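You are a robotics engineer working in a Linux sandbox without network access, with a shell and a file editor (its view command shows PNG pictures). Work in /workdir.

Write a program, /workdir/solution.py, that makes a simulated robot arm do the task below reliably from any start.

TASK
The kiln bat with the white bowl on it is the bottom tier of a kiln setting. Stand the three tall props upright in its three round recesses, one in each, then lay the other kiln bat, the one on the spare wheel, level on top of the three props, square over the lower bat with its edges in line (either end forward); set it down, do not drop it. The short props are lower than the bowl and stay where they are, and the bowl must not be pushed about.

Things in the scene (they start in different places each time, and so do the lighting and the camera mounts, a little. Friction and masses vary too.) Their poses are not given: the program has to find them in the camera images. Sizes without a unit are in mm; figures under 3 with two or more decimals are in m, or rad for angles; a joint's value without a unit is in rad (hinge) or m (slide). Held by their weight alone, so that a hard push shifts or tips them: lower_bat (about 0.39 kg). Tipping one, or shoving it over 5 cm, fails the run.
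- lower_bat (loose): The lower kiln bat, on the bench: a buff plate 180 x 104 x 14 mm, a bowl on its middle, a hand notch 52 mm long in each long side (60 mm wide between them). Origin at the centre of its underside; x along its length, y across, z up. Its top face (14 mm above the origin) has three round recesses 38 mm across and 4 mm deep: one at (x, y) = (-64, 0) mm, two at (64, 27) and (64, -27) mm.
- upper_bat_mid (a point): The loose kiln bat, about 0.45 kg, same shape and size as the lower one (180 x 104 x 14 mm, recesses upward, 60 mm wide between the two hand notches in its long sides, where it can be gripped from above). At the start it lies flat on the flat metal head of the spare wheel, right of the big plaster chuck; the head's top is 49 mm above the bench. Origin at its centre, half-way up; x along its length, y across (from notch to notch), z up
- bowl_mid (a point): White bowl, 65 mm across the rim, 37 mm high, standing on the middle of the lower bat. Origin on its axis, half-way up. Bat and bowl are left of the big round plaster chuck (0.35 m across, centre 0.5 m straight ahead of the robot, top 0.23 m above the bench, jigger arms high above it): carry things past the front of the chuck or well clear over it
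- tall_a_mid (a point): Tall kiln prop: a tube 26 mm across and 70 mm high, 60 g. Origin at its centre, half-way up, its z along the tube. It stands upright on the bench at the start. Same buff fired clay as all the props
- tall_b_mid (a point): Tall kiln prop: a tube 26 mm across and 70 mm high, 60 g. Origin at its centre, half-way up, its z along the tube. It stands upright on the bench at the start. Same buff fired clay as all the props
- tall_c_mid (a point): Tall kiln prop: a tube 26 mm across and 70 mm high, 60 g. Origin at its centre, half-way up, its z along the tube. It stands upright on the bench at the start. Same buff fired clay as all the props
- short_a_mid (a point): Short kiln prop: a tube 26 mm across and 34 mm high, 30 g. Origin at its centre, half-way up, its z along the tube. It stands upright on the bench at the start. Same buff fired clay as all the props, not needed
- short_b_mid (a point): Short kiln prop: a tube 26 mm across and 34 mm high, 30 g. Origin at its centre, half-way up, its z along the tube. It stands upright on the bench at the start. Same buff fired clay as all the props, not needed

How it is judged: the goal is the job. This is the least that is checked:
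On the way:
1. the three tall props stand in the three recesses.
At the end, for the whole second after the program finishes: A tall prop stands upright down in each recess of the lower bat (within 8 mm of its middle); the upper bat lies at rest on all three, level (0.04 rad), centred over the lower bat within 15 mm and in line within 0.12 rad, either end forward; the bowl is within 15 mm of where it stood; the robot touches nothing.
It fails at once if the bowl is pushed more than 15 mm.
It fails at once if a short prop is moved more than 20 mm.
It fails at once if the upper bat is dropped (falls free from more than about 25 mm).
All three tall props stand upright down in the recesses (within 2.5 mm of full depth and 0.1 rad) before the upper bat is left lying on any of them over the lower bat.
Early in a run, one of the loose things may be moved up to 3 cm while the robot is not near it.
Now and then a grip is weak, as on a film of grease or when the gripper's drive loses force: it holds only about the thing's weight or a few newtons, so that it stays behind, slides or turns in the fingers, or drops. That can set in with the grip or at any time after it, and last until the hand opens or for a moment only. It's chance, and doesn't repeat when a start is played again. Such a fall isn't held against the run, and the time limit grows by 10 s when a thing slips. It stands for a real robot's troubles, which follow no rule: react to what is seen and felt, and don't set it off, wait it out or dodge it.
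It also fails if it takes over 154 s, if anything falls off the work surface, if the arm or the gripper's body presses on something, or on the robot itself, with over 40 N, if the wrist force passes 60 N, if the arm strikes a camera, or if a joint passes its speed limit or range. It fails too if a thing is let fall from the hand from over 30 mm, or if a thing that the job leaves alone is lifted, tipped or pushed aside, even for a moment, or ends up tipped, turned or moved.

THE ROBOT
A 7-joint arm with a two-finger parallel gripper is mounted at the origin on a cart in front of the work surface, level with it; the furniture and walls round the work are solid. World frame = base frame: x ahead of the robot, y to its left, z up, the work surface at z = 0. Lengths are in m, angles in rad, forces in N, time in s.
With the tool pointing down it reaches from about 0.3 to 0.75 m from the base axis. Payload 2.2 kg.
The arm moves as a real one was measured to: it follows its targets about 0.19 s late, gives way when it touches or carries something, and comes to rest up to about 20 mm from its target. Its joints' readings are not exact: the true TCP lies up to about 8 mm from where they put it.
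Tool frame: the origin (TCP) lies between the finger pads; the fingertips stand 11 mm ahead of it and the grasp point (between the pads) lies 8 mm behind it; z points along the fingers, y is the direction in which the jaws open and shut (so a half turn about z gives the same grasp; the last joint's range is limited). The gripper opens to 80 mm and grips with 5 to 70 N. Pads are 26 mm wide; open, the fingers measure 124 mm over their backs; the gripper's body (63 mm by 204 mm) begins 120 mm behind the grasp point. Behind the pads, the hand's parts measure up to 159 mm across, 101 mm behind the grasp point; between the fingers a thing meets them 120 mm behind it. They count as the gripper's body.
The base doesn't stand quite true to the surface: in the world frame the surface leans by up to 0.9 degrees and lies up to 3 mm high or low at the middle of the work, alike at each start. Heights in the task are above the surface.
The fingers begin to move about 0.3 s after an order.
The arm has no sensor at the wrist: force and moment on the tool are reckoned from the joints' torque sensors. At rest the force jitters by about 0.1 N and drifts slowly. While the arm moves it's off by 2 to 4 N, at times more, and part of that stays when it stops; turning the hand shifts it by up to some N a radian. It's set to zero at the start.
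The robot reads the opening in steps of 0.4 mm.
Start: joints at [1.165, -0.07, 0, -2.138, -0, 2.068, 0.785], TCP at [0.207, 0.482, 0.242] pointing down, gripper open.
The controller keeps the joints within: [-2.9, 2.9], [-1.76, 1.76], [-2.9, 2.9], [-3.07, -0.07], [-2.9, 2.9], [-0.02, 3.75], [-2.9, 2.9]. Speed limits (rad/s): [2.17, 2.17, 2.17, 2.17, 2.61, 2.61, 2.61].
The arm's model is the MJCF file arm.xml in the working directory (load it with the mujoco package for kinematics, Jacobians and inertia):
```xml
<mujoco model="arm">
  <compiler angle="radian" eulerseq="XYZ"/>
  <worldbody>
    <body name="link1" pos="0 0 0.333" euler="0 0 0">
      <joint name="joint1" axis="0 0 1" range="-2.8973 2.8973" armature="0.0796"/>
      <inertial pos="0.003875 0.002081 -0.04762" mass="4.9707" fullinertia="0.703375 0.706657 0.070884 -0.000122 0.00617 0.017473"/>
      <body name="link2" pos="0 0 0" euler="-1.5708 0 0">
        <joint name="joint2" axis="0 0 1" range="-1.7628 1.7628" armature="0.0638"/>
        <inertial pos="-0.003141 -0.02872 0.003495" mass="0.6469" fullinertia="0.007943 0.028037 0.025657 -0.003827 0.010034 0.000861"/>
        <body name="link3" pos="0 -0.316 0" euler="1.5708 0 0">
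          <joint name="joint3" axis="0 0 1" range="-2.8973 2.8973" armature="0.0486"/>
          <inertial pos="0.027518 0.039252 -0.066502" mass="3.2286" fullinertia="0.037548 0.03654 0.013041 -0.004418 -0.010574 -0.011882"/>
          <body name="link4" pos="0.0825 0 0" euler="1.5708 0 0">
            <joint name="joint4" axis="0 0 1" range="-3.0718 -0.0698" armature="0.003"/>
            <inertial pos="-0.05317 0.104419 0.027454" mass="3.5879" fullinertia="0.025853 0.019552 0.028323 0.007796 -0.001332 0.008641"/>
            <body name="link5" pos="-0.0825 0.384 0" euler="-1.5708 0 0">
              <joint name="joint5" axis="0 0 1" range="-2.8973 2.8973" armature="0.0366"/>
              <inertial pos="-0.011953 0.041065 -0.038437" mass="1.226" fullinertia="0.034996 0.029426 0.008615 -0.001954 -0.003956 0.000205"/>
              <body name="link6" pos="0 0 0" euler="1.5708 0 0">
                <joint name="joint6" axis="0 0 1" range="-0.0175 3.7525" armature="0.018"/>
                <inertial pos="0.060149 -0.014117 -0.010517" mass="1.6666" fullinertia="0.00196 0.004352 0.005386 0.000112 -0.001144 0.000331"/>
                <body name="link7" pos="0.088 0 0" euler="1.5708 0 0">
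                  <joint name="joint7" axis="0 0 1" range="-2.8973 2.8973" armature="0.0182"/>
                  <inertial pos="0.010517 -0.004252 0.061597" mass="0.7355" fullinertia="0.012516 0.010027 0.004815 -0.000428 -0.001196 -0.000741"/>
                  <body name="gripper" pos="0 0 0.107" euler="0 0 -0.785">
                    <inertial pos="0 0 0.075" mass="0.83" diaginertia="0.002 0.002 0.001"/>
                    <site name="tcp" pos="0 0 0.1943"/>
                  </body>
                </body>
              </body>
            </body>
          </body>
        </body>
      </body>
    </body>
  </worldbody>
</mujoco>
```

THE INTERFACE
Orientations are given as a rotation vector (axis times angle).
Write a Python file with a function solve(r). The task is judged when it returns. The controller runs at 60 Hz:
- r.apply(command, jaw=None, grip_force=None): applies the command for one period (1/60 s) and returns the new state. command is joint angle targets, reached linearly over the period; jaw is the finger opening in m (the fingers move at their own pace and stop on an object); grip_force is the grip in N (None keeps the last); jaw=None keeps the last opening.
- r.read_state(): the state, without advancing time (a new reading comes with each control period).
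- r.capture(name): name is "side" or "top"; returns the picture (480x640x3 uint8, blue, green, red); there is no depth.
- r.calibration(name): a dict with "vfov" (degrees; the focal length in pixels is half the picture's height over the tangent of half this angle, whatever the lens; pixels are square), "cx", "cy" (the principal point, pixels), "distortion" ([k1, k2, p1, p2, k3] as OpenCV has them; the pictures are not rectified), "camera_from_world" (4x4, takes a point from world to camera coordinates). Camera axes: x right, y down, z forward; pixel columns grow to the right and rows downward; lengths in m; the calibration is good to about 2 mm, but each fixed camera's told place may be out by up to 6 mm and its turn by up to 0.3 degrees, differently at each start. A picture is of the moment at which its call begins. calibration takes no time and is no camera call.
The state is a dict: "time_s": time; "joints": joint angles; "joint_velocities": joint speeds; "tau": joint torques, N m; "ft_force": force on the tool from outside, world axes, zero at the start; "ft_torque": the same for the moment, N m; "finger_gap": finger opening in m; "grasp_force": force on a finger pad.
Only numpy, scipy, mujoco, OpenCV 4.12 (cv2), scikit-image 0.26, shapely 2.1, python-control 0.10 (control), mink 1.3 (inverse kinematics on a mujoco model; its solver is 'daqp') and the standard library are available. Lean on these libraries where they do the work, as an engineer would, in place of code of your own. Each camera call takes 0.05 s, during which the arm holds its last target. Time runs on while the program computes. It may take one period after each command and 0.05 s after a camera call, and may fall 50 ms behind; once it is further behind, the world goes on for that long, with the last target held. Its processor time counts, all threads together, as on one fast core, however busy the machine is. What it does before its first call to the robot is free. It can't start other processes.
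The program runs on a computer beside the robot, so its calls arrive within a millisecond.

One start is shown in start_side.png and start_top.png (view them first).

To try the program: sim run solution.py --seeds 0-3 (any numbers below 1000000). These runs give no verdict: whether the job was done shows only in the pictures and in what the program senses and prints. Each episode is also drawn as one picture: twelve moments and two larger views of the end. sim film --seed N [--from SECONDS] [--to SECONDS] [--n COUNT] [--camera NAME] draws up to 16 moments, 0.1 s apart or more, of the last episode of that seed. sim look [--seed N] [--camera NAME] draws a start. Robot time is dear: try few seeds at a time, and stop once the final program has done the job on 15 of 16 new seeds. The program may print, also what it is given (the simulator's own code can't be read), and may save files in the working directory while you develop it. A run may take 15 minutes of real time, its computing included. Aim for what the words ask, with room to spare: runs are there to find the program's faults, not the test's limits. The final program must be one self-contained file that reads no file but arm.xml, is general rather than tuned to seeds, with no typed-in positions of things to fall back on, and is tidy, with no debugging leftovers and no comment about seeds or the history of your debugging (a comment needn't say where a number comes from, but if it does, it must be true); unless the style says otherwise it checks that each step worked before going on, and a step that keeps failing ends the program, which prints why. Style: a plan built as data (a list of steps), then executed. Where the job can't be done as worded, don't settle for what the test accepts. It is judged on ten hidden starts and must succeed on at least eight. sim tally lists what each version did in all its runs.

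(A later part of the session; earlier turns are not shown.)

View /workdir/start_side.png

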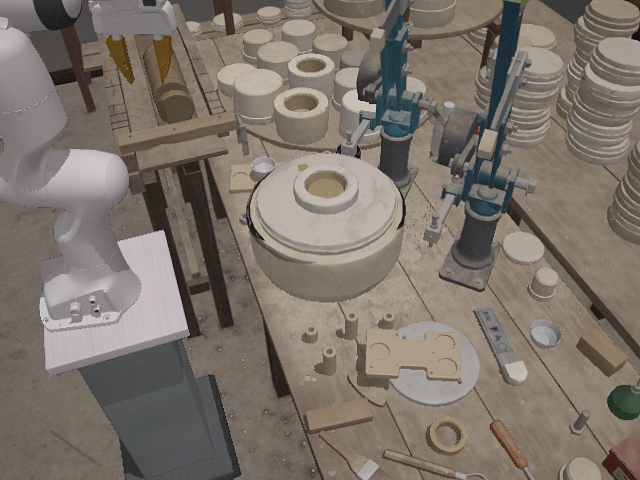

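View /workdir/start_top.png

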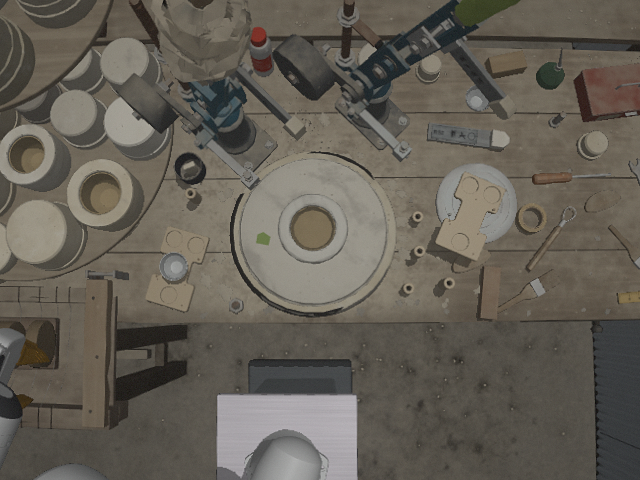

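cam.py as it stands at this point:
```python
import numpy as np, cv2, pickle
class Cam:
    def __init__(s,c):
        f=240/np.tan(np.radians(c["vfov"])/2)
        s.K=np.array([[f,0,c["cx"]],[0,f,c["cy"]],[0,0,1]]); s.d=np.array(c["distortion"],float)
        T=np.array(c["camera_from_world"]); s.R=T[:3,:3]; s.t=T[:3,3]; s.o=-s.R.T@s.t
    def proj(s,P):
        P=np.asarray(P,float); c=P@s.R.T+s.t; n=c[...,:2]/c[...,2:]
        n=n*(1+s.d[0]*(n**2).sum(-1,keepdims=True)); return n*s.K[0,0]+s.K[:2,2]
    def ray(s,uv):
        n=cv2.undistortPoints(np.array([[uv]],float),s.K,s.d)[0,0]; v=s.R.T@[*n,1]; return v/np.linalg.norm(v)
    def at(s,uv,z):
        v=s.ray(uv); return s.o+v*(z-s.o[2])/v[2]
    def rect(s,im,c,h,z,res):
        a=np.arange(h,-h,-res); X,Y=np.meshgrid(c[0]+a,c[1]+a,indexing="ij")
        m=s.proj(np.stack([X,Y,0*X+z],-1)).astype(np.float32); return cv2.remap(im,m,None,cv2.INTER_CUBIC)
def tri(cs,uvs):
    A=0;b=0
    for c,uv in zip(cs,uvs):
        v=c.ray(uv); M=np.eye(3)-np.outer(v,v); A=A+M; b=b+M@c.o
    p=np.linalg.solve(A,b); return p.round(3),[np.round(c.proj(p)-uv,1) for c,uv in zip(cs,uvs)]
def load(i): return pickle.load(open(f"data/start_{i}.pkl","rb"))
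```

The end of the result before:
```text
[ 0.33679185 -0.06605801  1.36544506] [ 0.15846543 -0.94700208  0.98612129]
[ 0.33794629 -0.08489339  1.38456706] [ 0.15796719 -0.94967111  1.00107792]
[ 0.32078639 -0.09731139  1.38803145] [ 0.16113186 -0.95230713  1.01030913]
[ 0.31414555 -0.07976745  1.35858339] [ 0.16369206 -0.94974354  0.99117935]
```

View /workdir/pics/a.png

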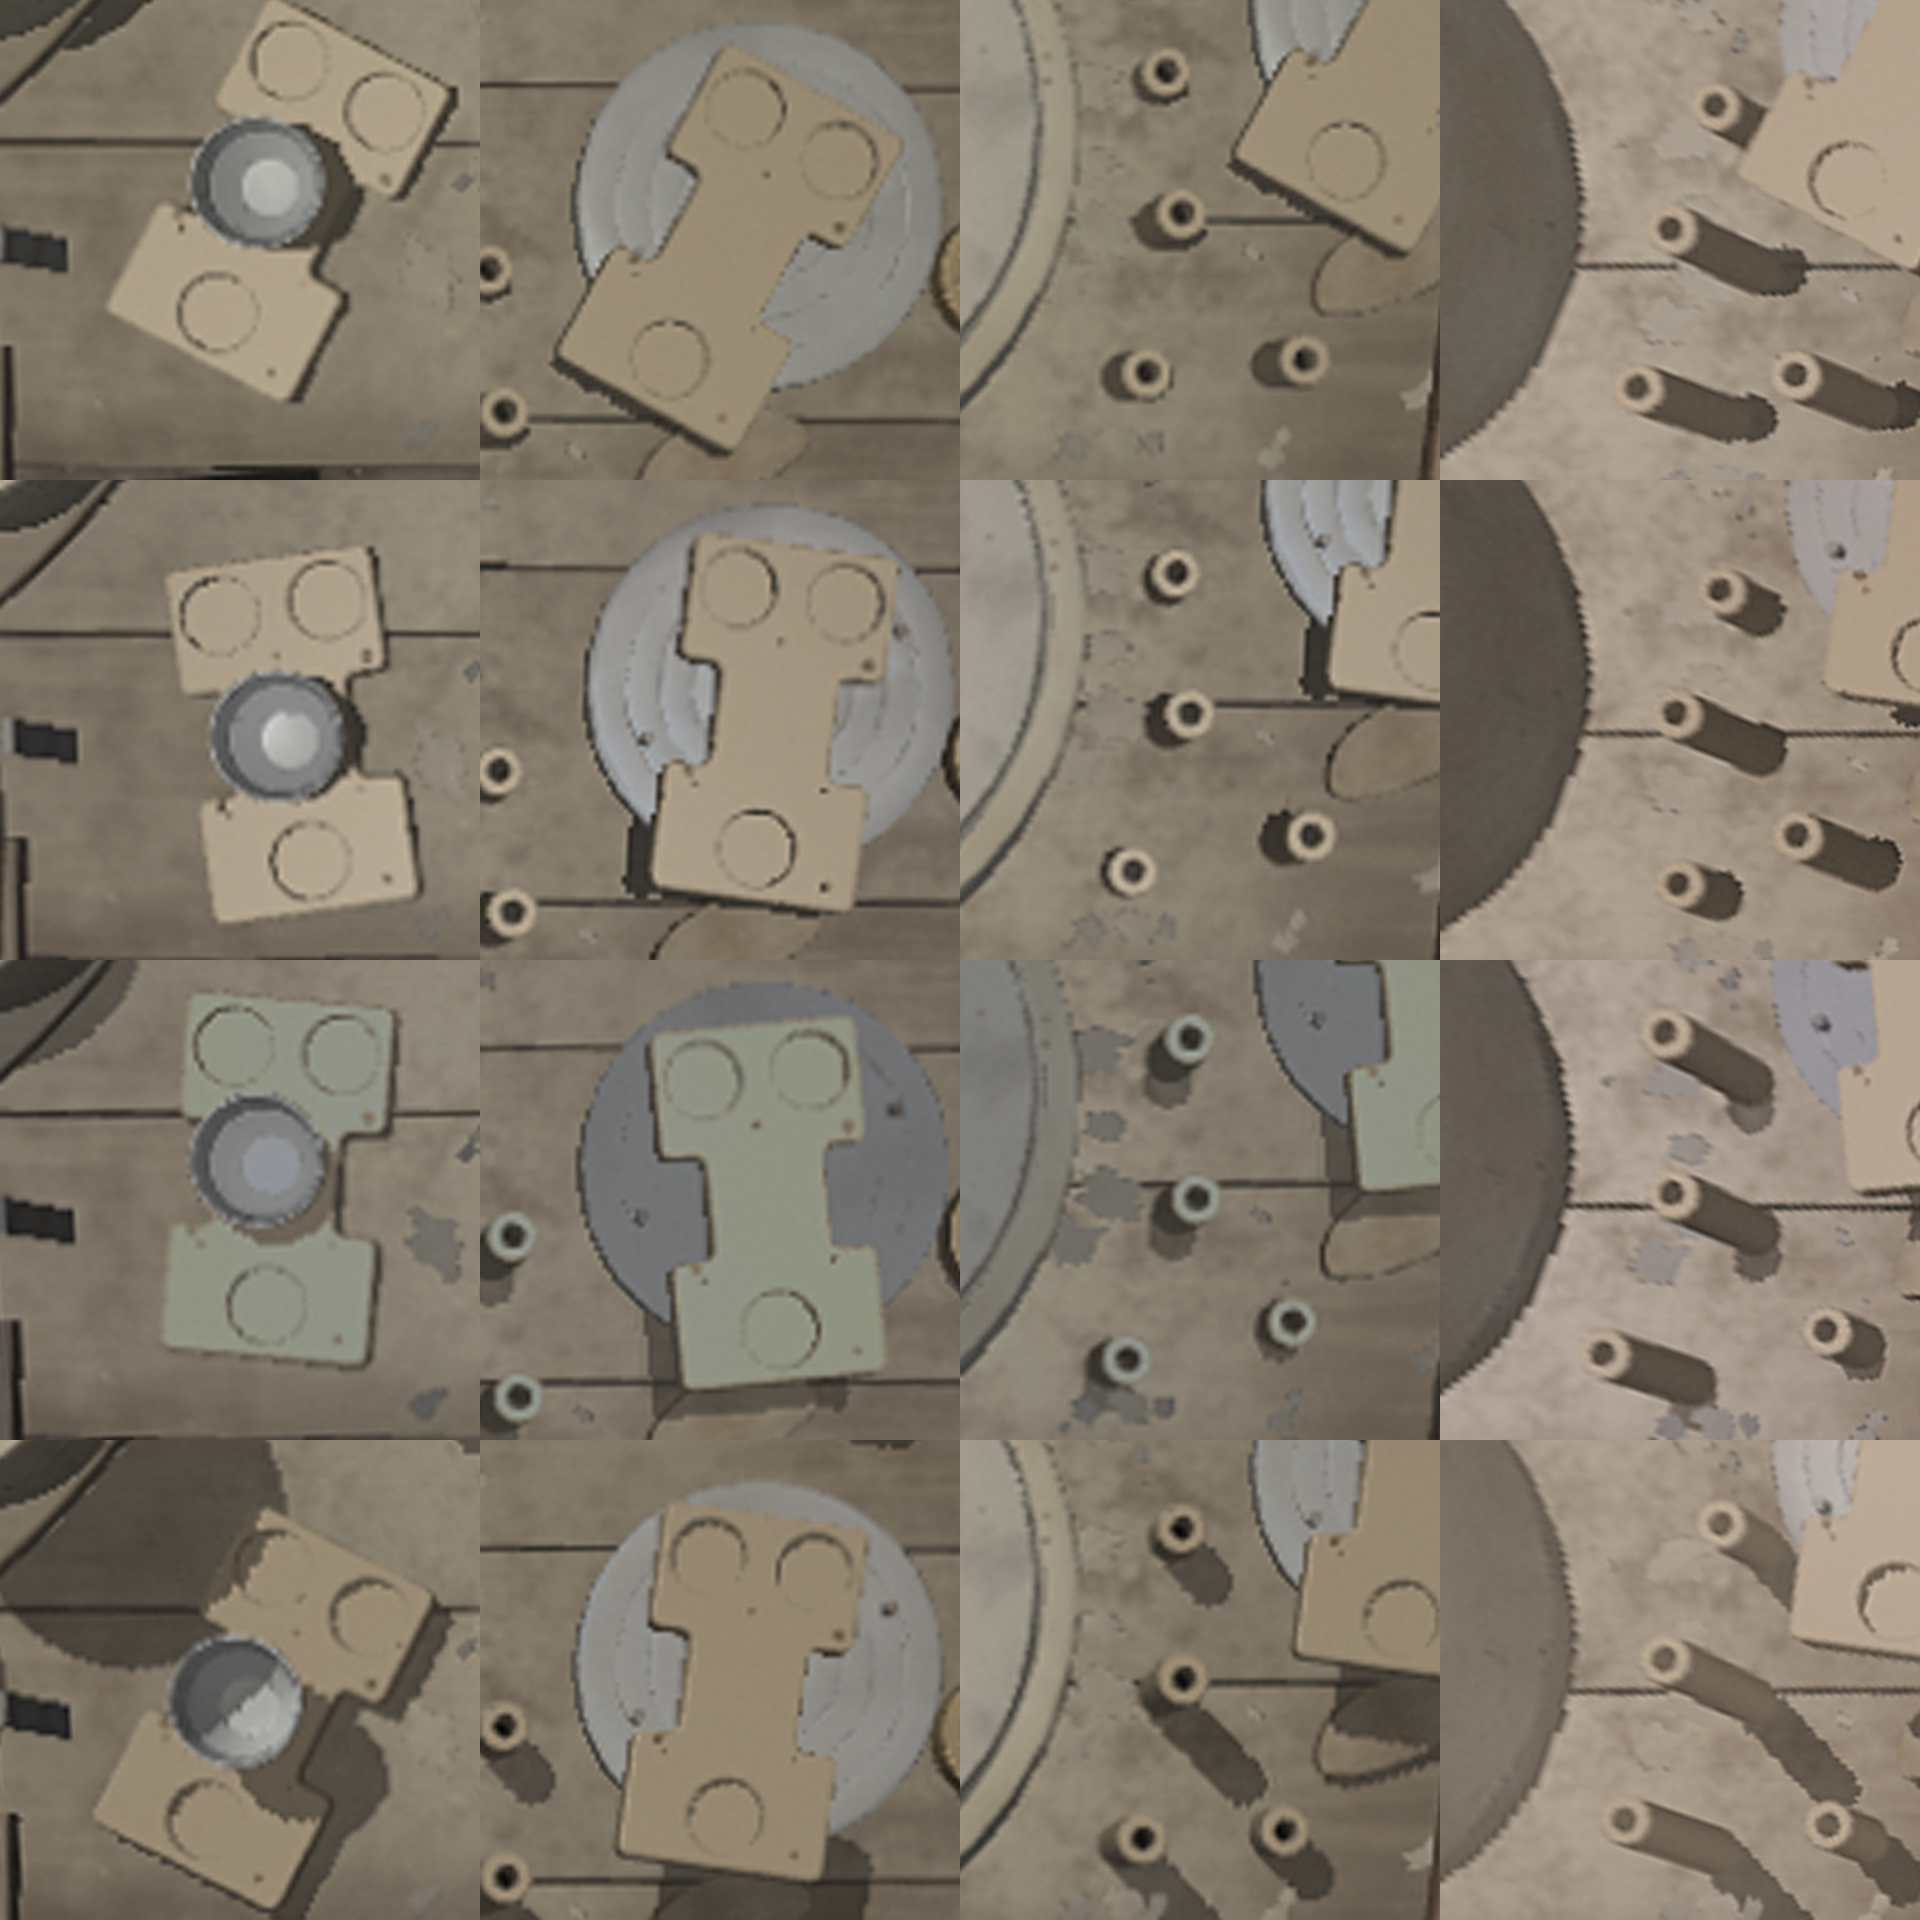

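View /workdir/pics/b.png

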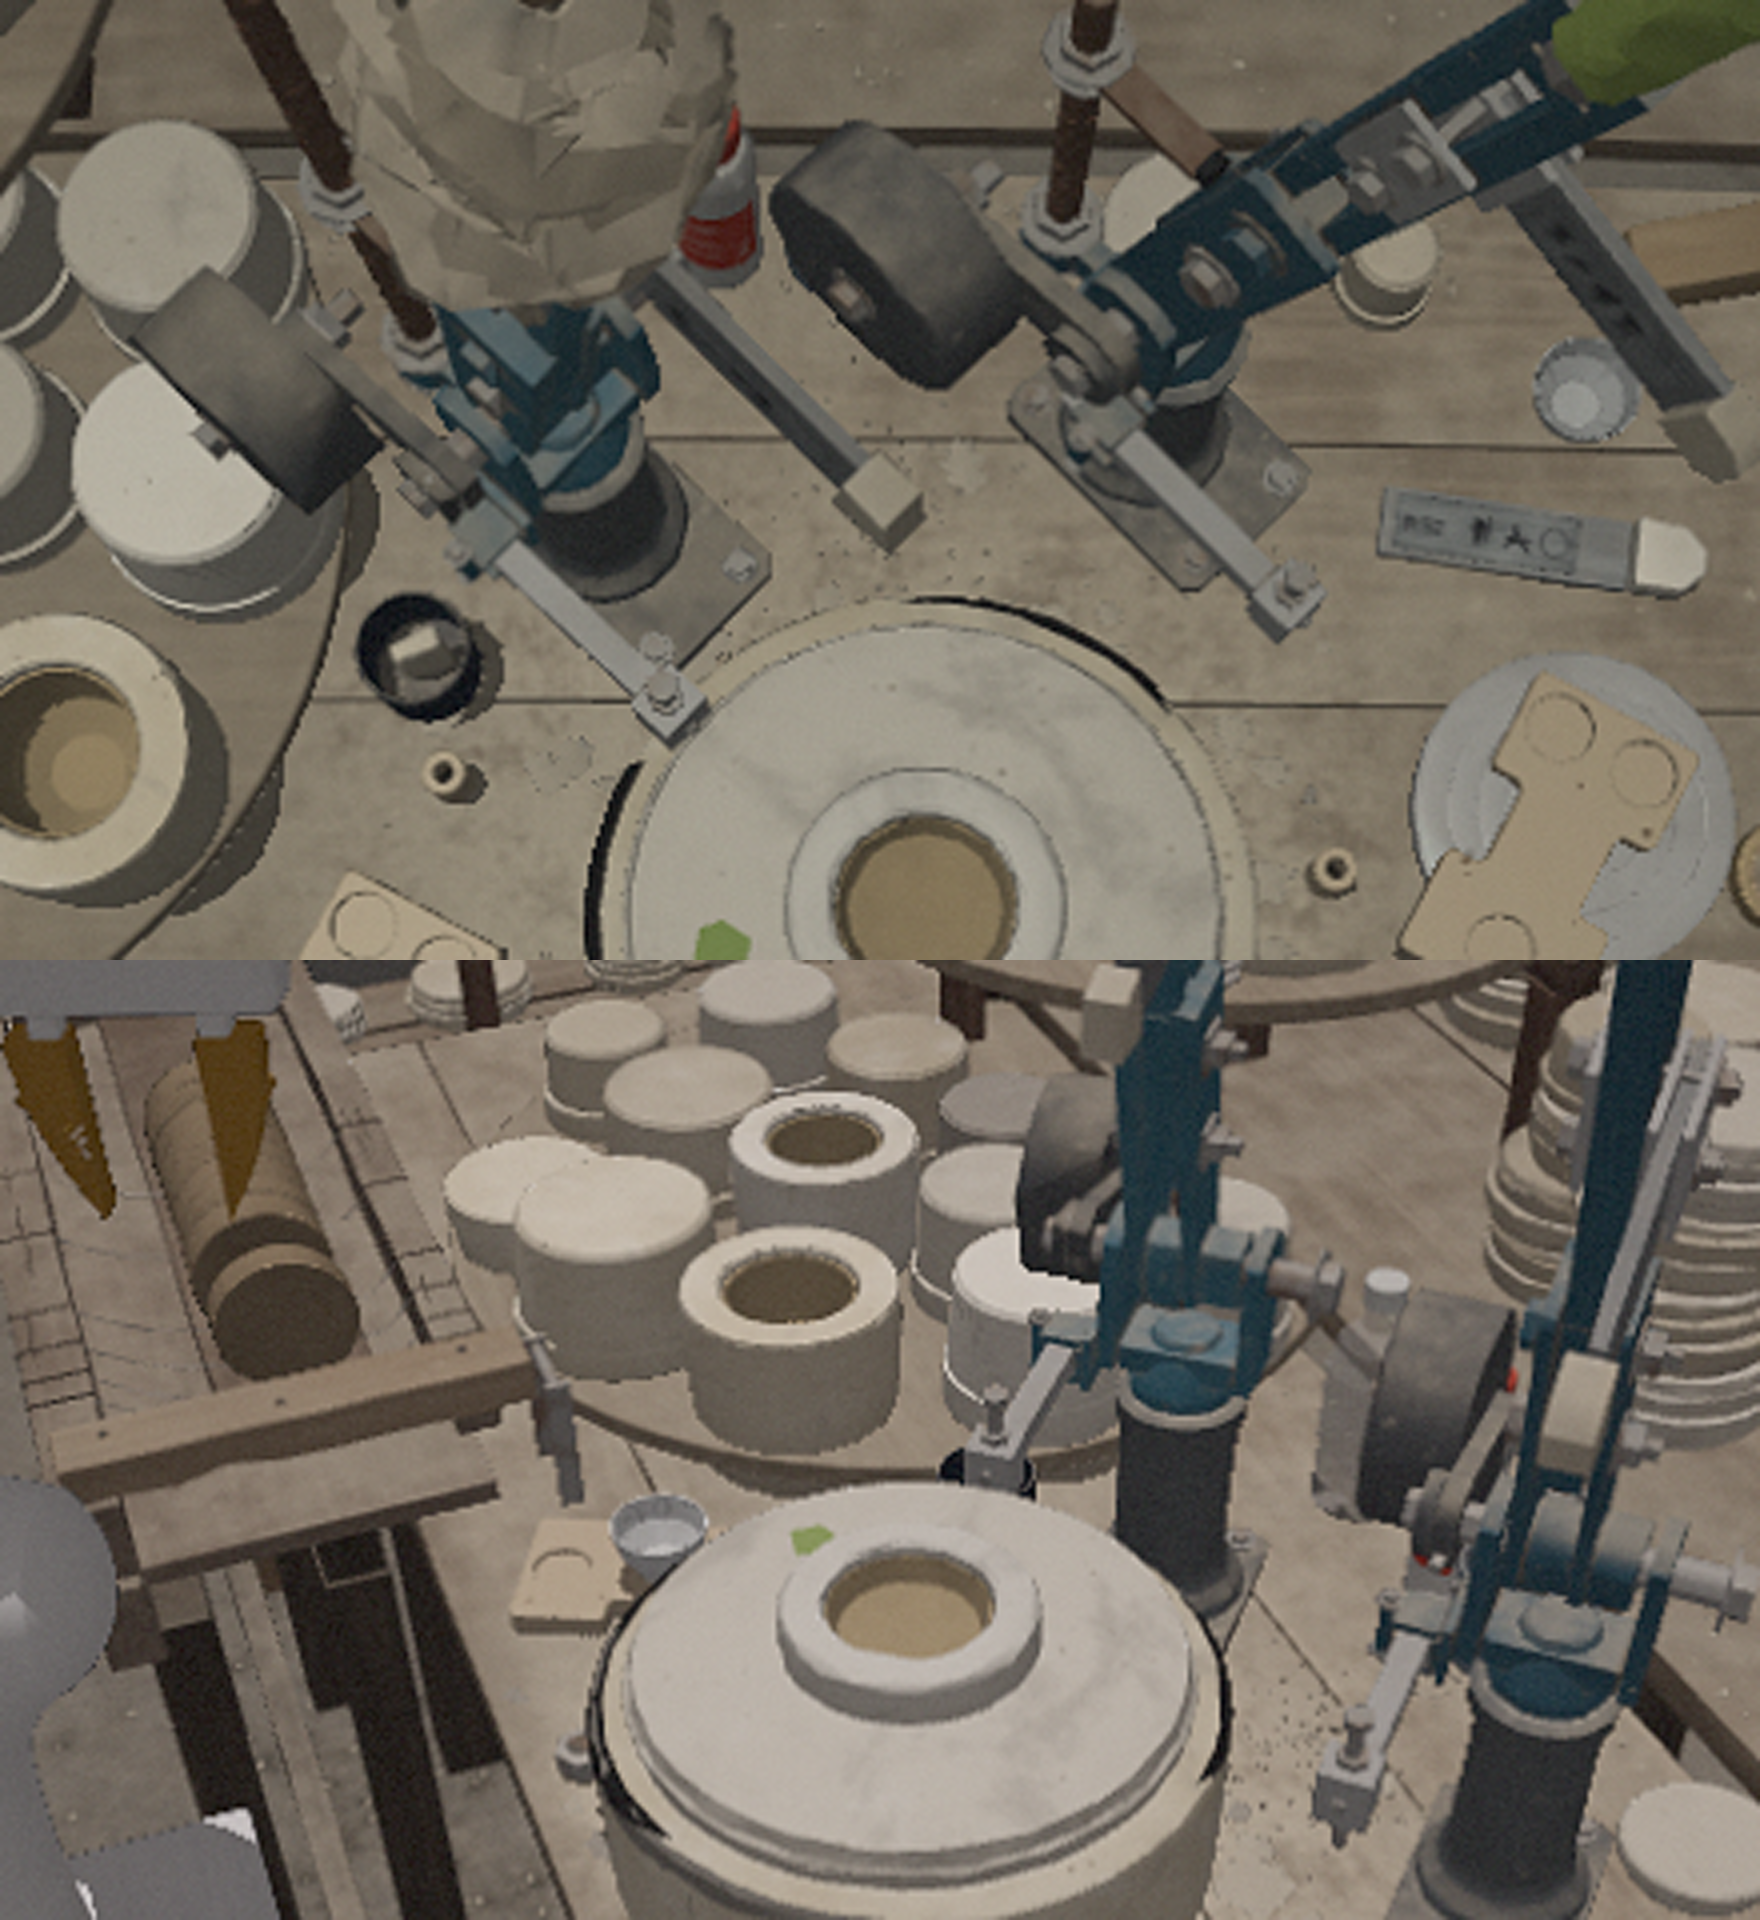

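```bash
cd /workdir; cat > v2.py <<'E'
from cam import *
d=load(0); c=Cam(d["top_cal"]); s=Cam(d["side_cal"])
T=lambda x,y:np.array([90+x/4-.375,y/4-.375]); S=lambda x,y:np.array([100+x/4-.375,20+(y-960)/4-.375])
for n,a,b in [("L bolt top",(655,645),(995,1392)),("L block",(668,705),(998,1445)),("L arm root",(510,555),(1060,1350)),("R bolt",(1300,578),(1360,1718)),("R block",(1288,598),(1348,1775)),("R root",(1130,445),(1412,1640)),
 ("L handle",(880,490),(1110,985)),("weight L",(205,435),(1025,1170)),("weight corner",(380,445),(1060,1210)),("chuck top",(926,905),(910,1603)),("mould",(50,752),(790,1288)),("mould2",(180,460),(1050,1275)),("cup",(420,657),(988,1470))]:
    print(n,tri([c,s],[T(*a),S(*b)]))
print("clamp",tri([c,s],[np.array([93,271.]),S(535,1345)]),tri([c,s],[np.array([112,271.]),S(555,1385)]))
print("beam",tri([c,s],[np.array([105,279.]),S(525,1360)]),tri([c,s],[np.array([103,425.]),S(60,1470)]))
print("rim",[c.at(T(*p),z).round(3) for p in [(585,900),(1255,900)] for z in (.13,.17)])
cv2.imwrite("pics/b.png",cv2.resize(d["top"][0][200:480,0:330],None,fx=4,fy=4,interpolation=cv2.INTER_CUBIC))
im=cv2.resize(d["side"][0],None,fx=3,fy=3,interpolation=cv2.INTER_CUBIC)
a=np.linspace(0,6.28,80)
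for r,z,col in [(.175,.15,(0,0,255)),(.15,.185,(0,255,0)),(.067,.23,(255,0,0))]:
    for p in s.proj(np.c_[.5+r*np.cos(a),-.05+r*np.sin(a),z+0*a]): cv2.circle(im,tuple((p*3+1).astype(int)),1,col,-1)
cv2.imwrite("pics/a.png",im[350:1000,600:1400])
E
python v2.py
```

View /workdir/pics/a.png

```text
L bolt top (array([0.615, 0.067, 0.235]), [array([-1.6,  6.5]), array([ 5.6, -1.5])])
L block (array([0.603, 0.062, 0.202]), [array([-0.3,  1. ]), array([ 0.9, -0.2])])
L arm root (array([0.681, 0.144, 0.197]), [array([-0.5,  1.7]), array([ 1.5, -0.4])])
R bolt (array([ 0.659, -0.249,  0.233]), [array([-0.6,  1.6]), array([ 1.7, -0.5])])
R block (array([ 0.658, -0.249,  0.196]), [array([-0.7,  1.9]), array([ 2. , -0.5])])
R root (array([ 0.74 , -0.17 ,  0.195]), [array([-0.5,  1.5]), array([ 1.5, -0.5])])
L handle (array([ 0.608, -0.049,  0.524]), [array([-0.8,  2.4]), array([ 2. , -0.6])])
weight L (array([0.729, 0.295, 0.232]), [array([-1.1,  4.3]), array([ 3.3, -0.9])])
weight corner (array([0.712, 0.2  , 0.258]), [array([-1.4,  5.3]), array([ 4.2, -1.2])])
chuck top (array([ 0.499, -0.067,  0.216]), [array([-0.4,  1.6]), array([ 1.5, -0.3])])
mould (array([0.598, 0.411, 0.108]), [array([-0.4,  1.7]), array([ 1.4, -0.3])])
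mould2 (array([0.763, 0.344, 0.116]), [array([-0.1,  0.5]), array([ 0.4, -0.1])])
cup (array([0.664, 0.217, 0.063]), [array([-0.2,  0.7]), array([ 0.6, -0.1])])
clamp (array([0.417, 0.426, 0.099]), [array([-0.4,  1.5]), array([ 1.2, -0.1])]) (array([0.419, 0.386, 0.09 ]), [array([-0.3,  1.2]), array([ 1. , -0.1])])
beam (array([0.401, 0.394, 0.11 ]), [array([-0.2,  0.8]), array([ 0.6, -0.1])]) (array([0.094, 0.388, 0.112]), [array([-0.3,  1.5]), array([ 1.3, -0. ])])
rim [array([0.517, 0.111, 0.13 ]), array([0.512, 0.105, 0.17 ]), array([ 0.518, -0.24 ,  0.13 ]), array([ 0.512, -0.234,  0.17 ])]
```

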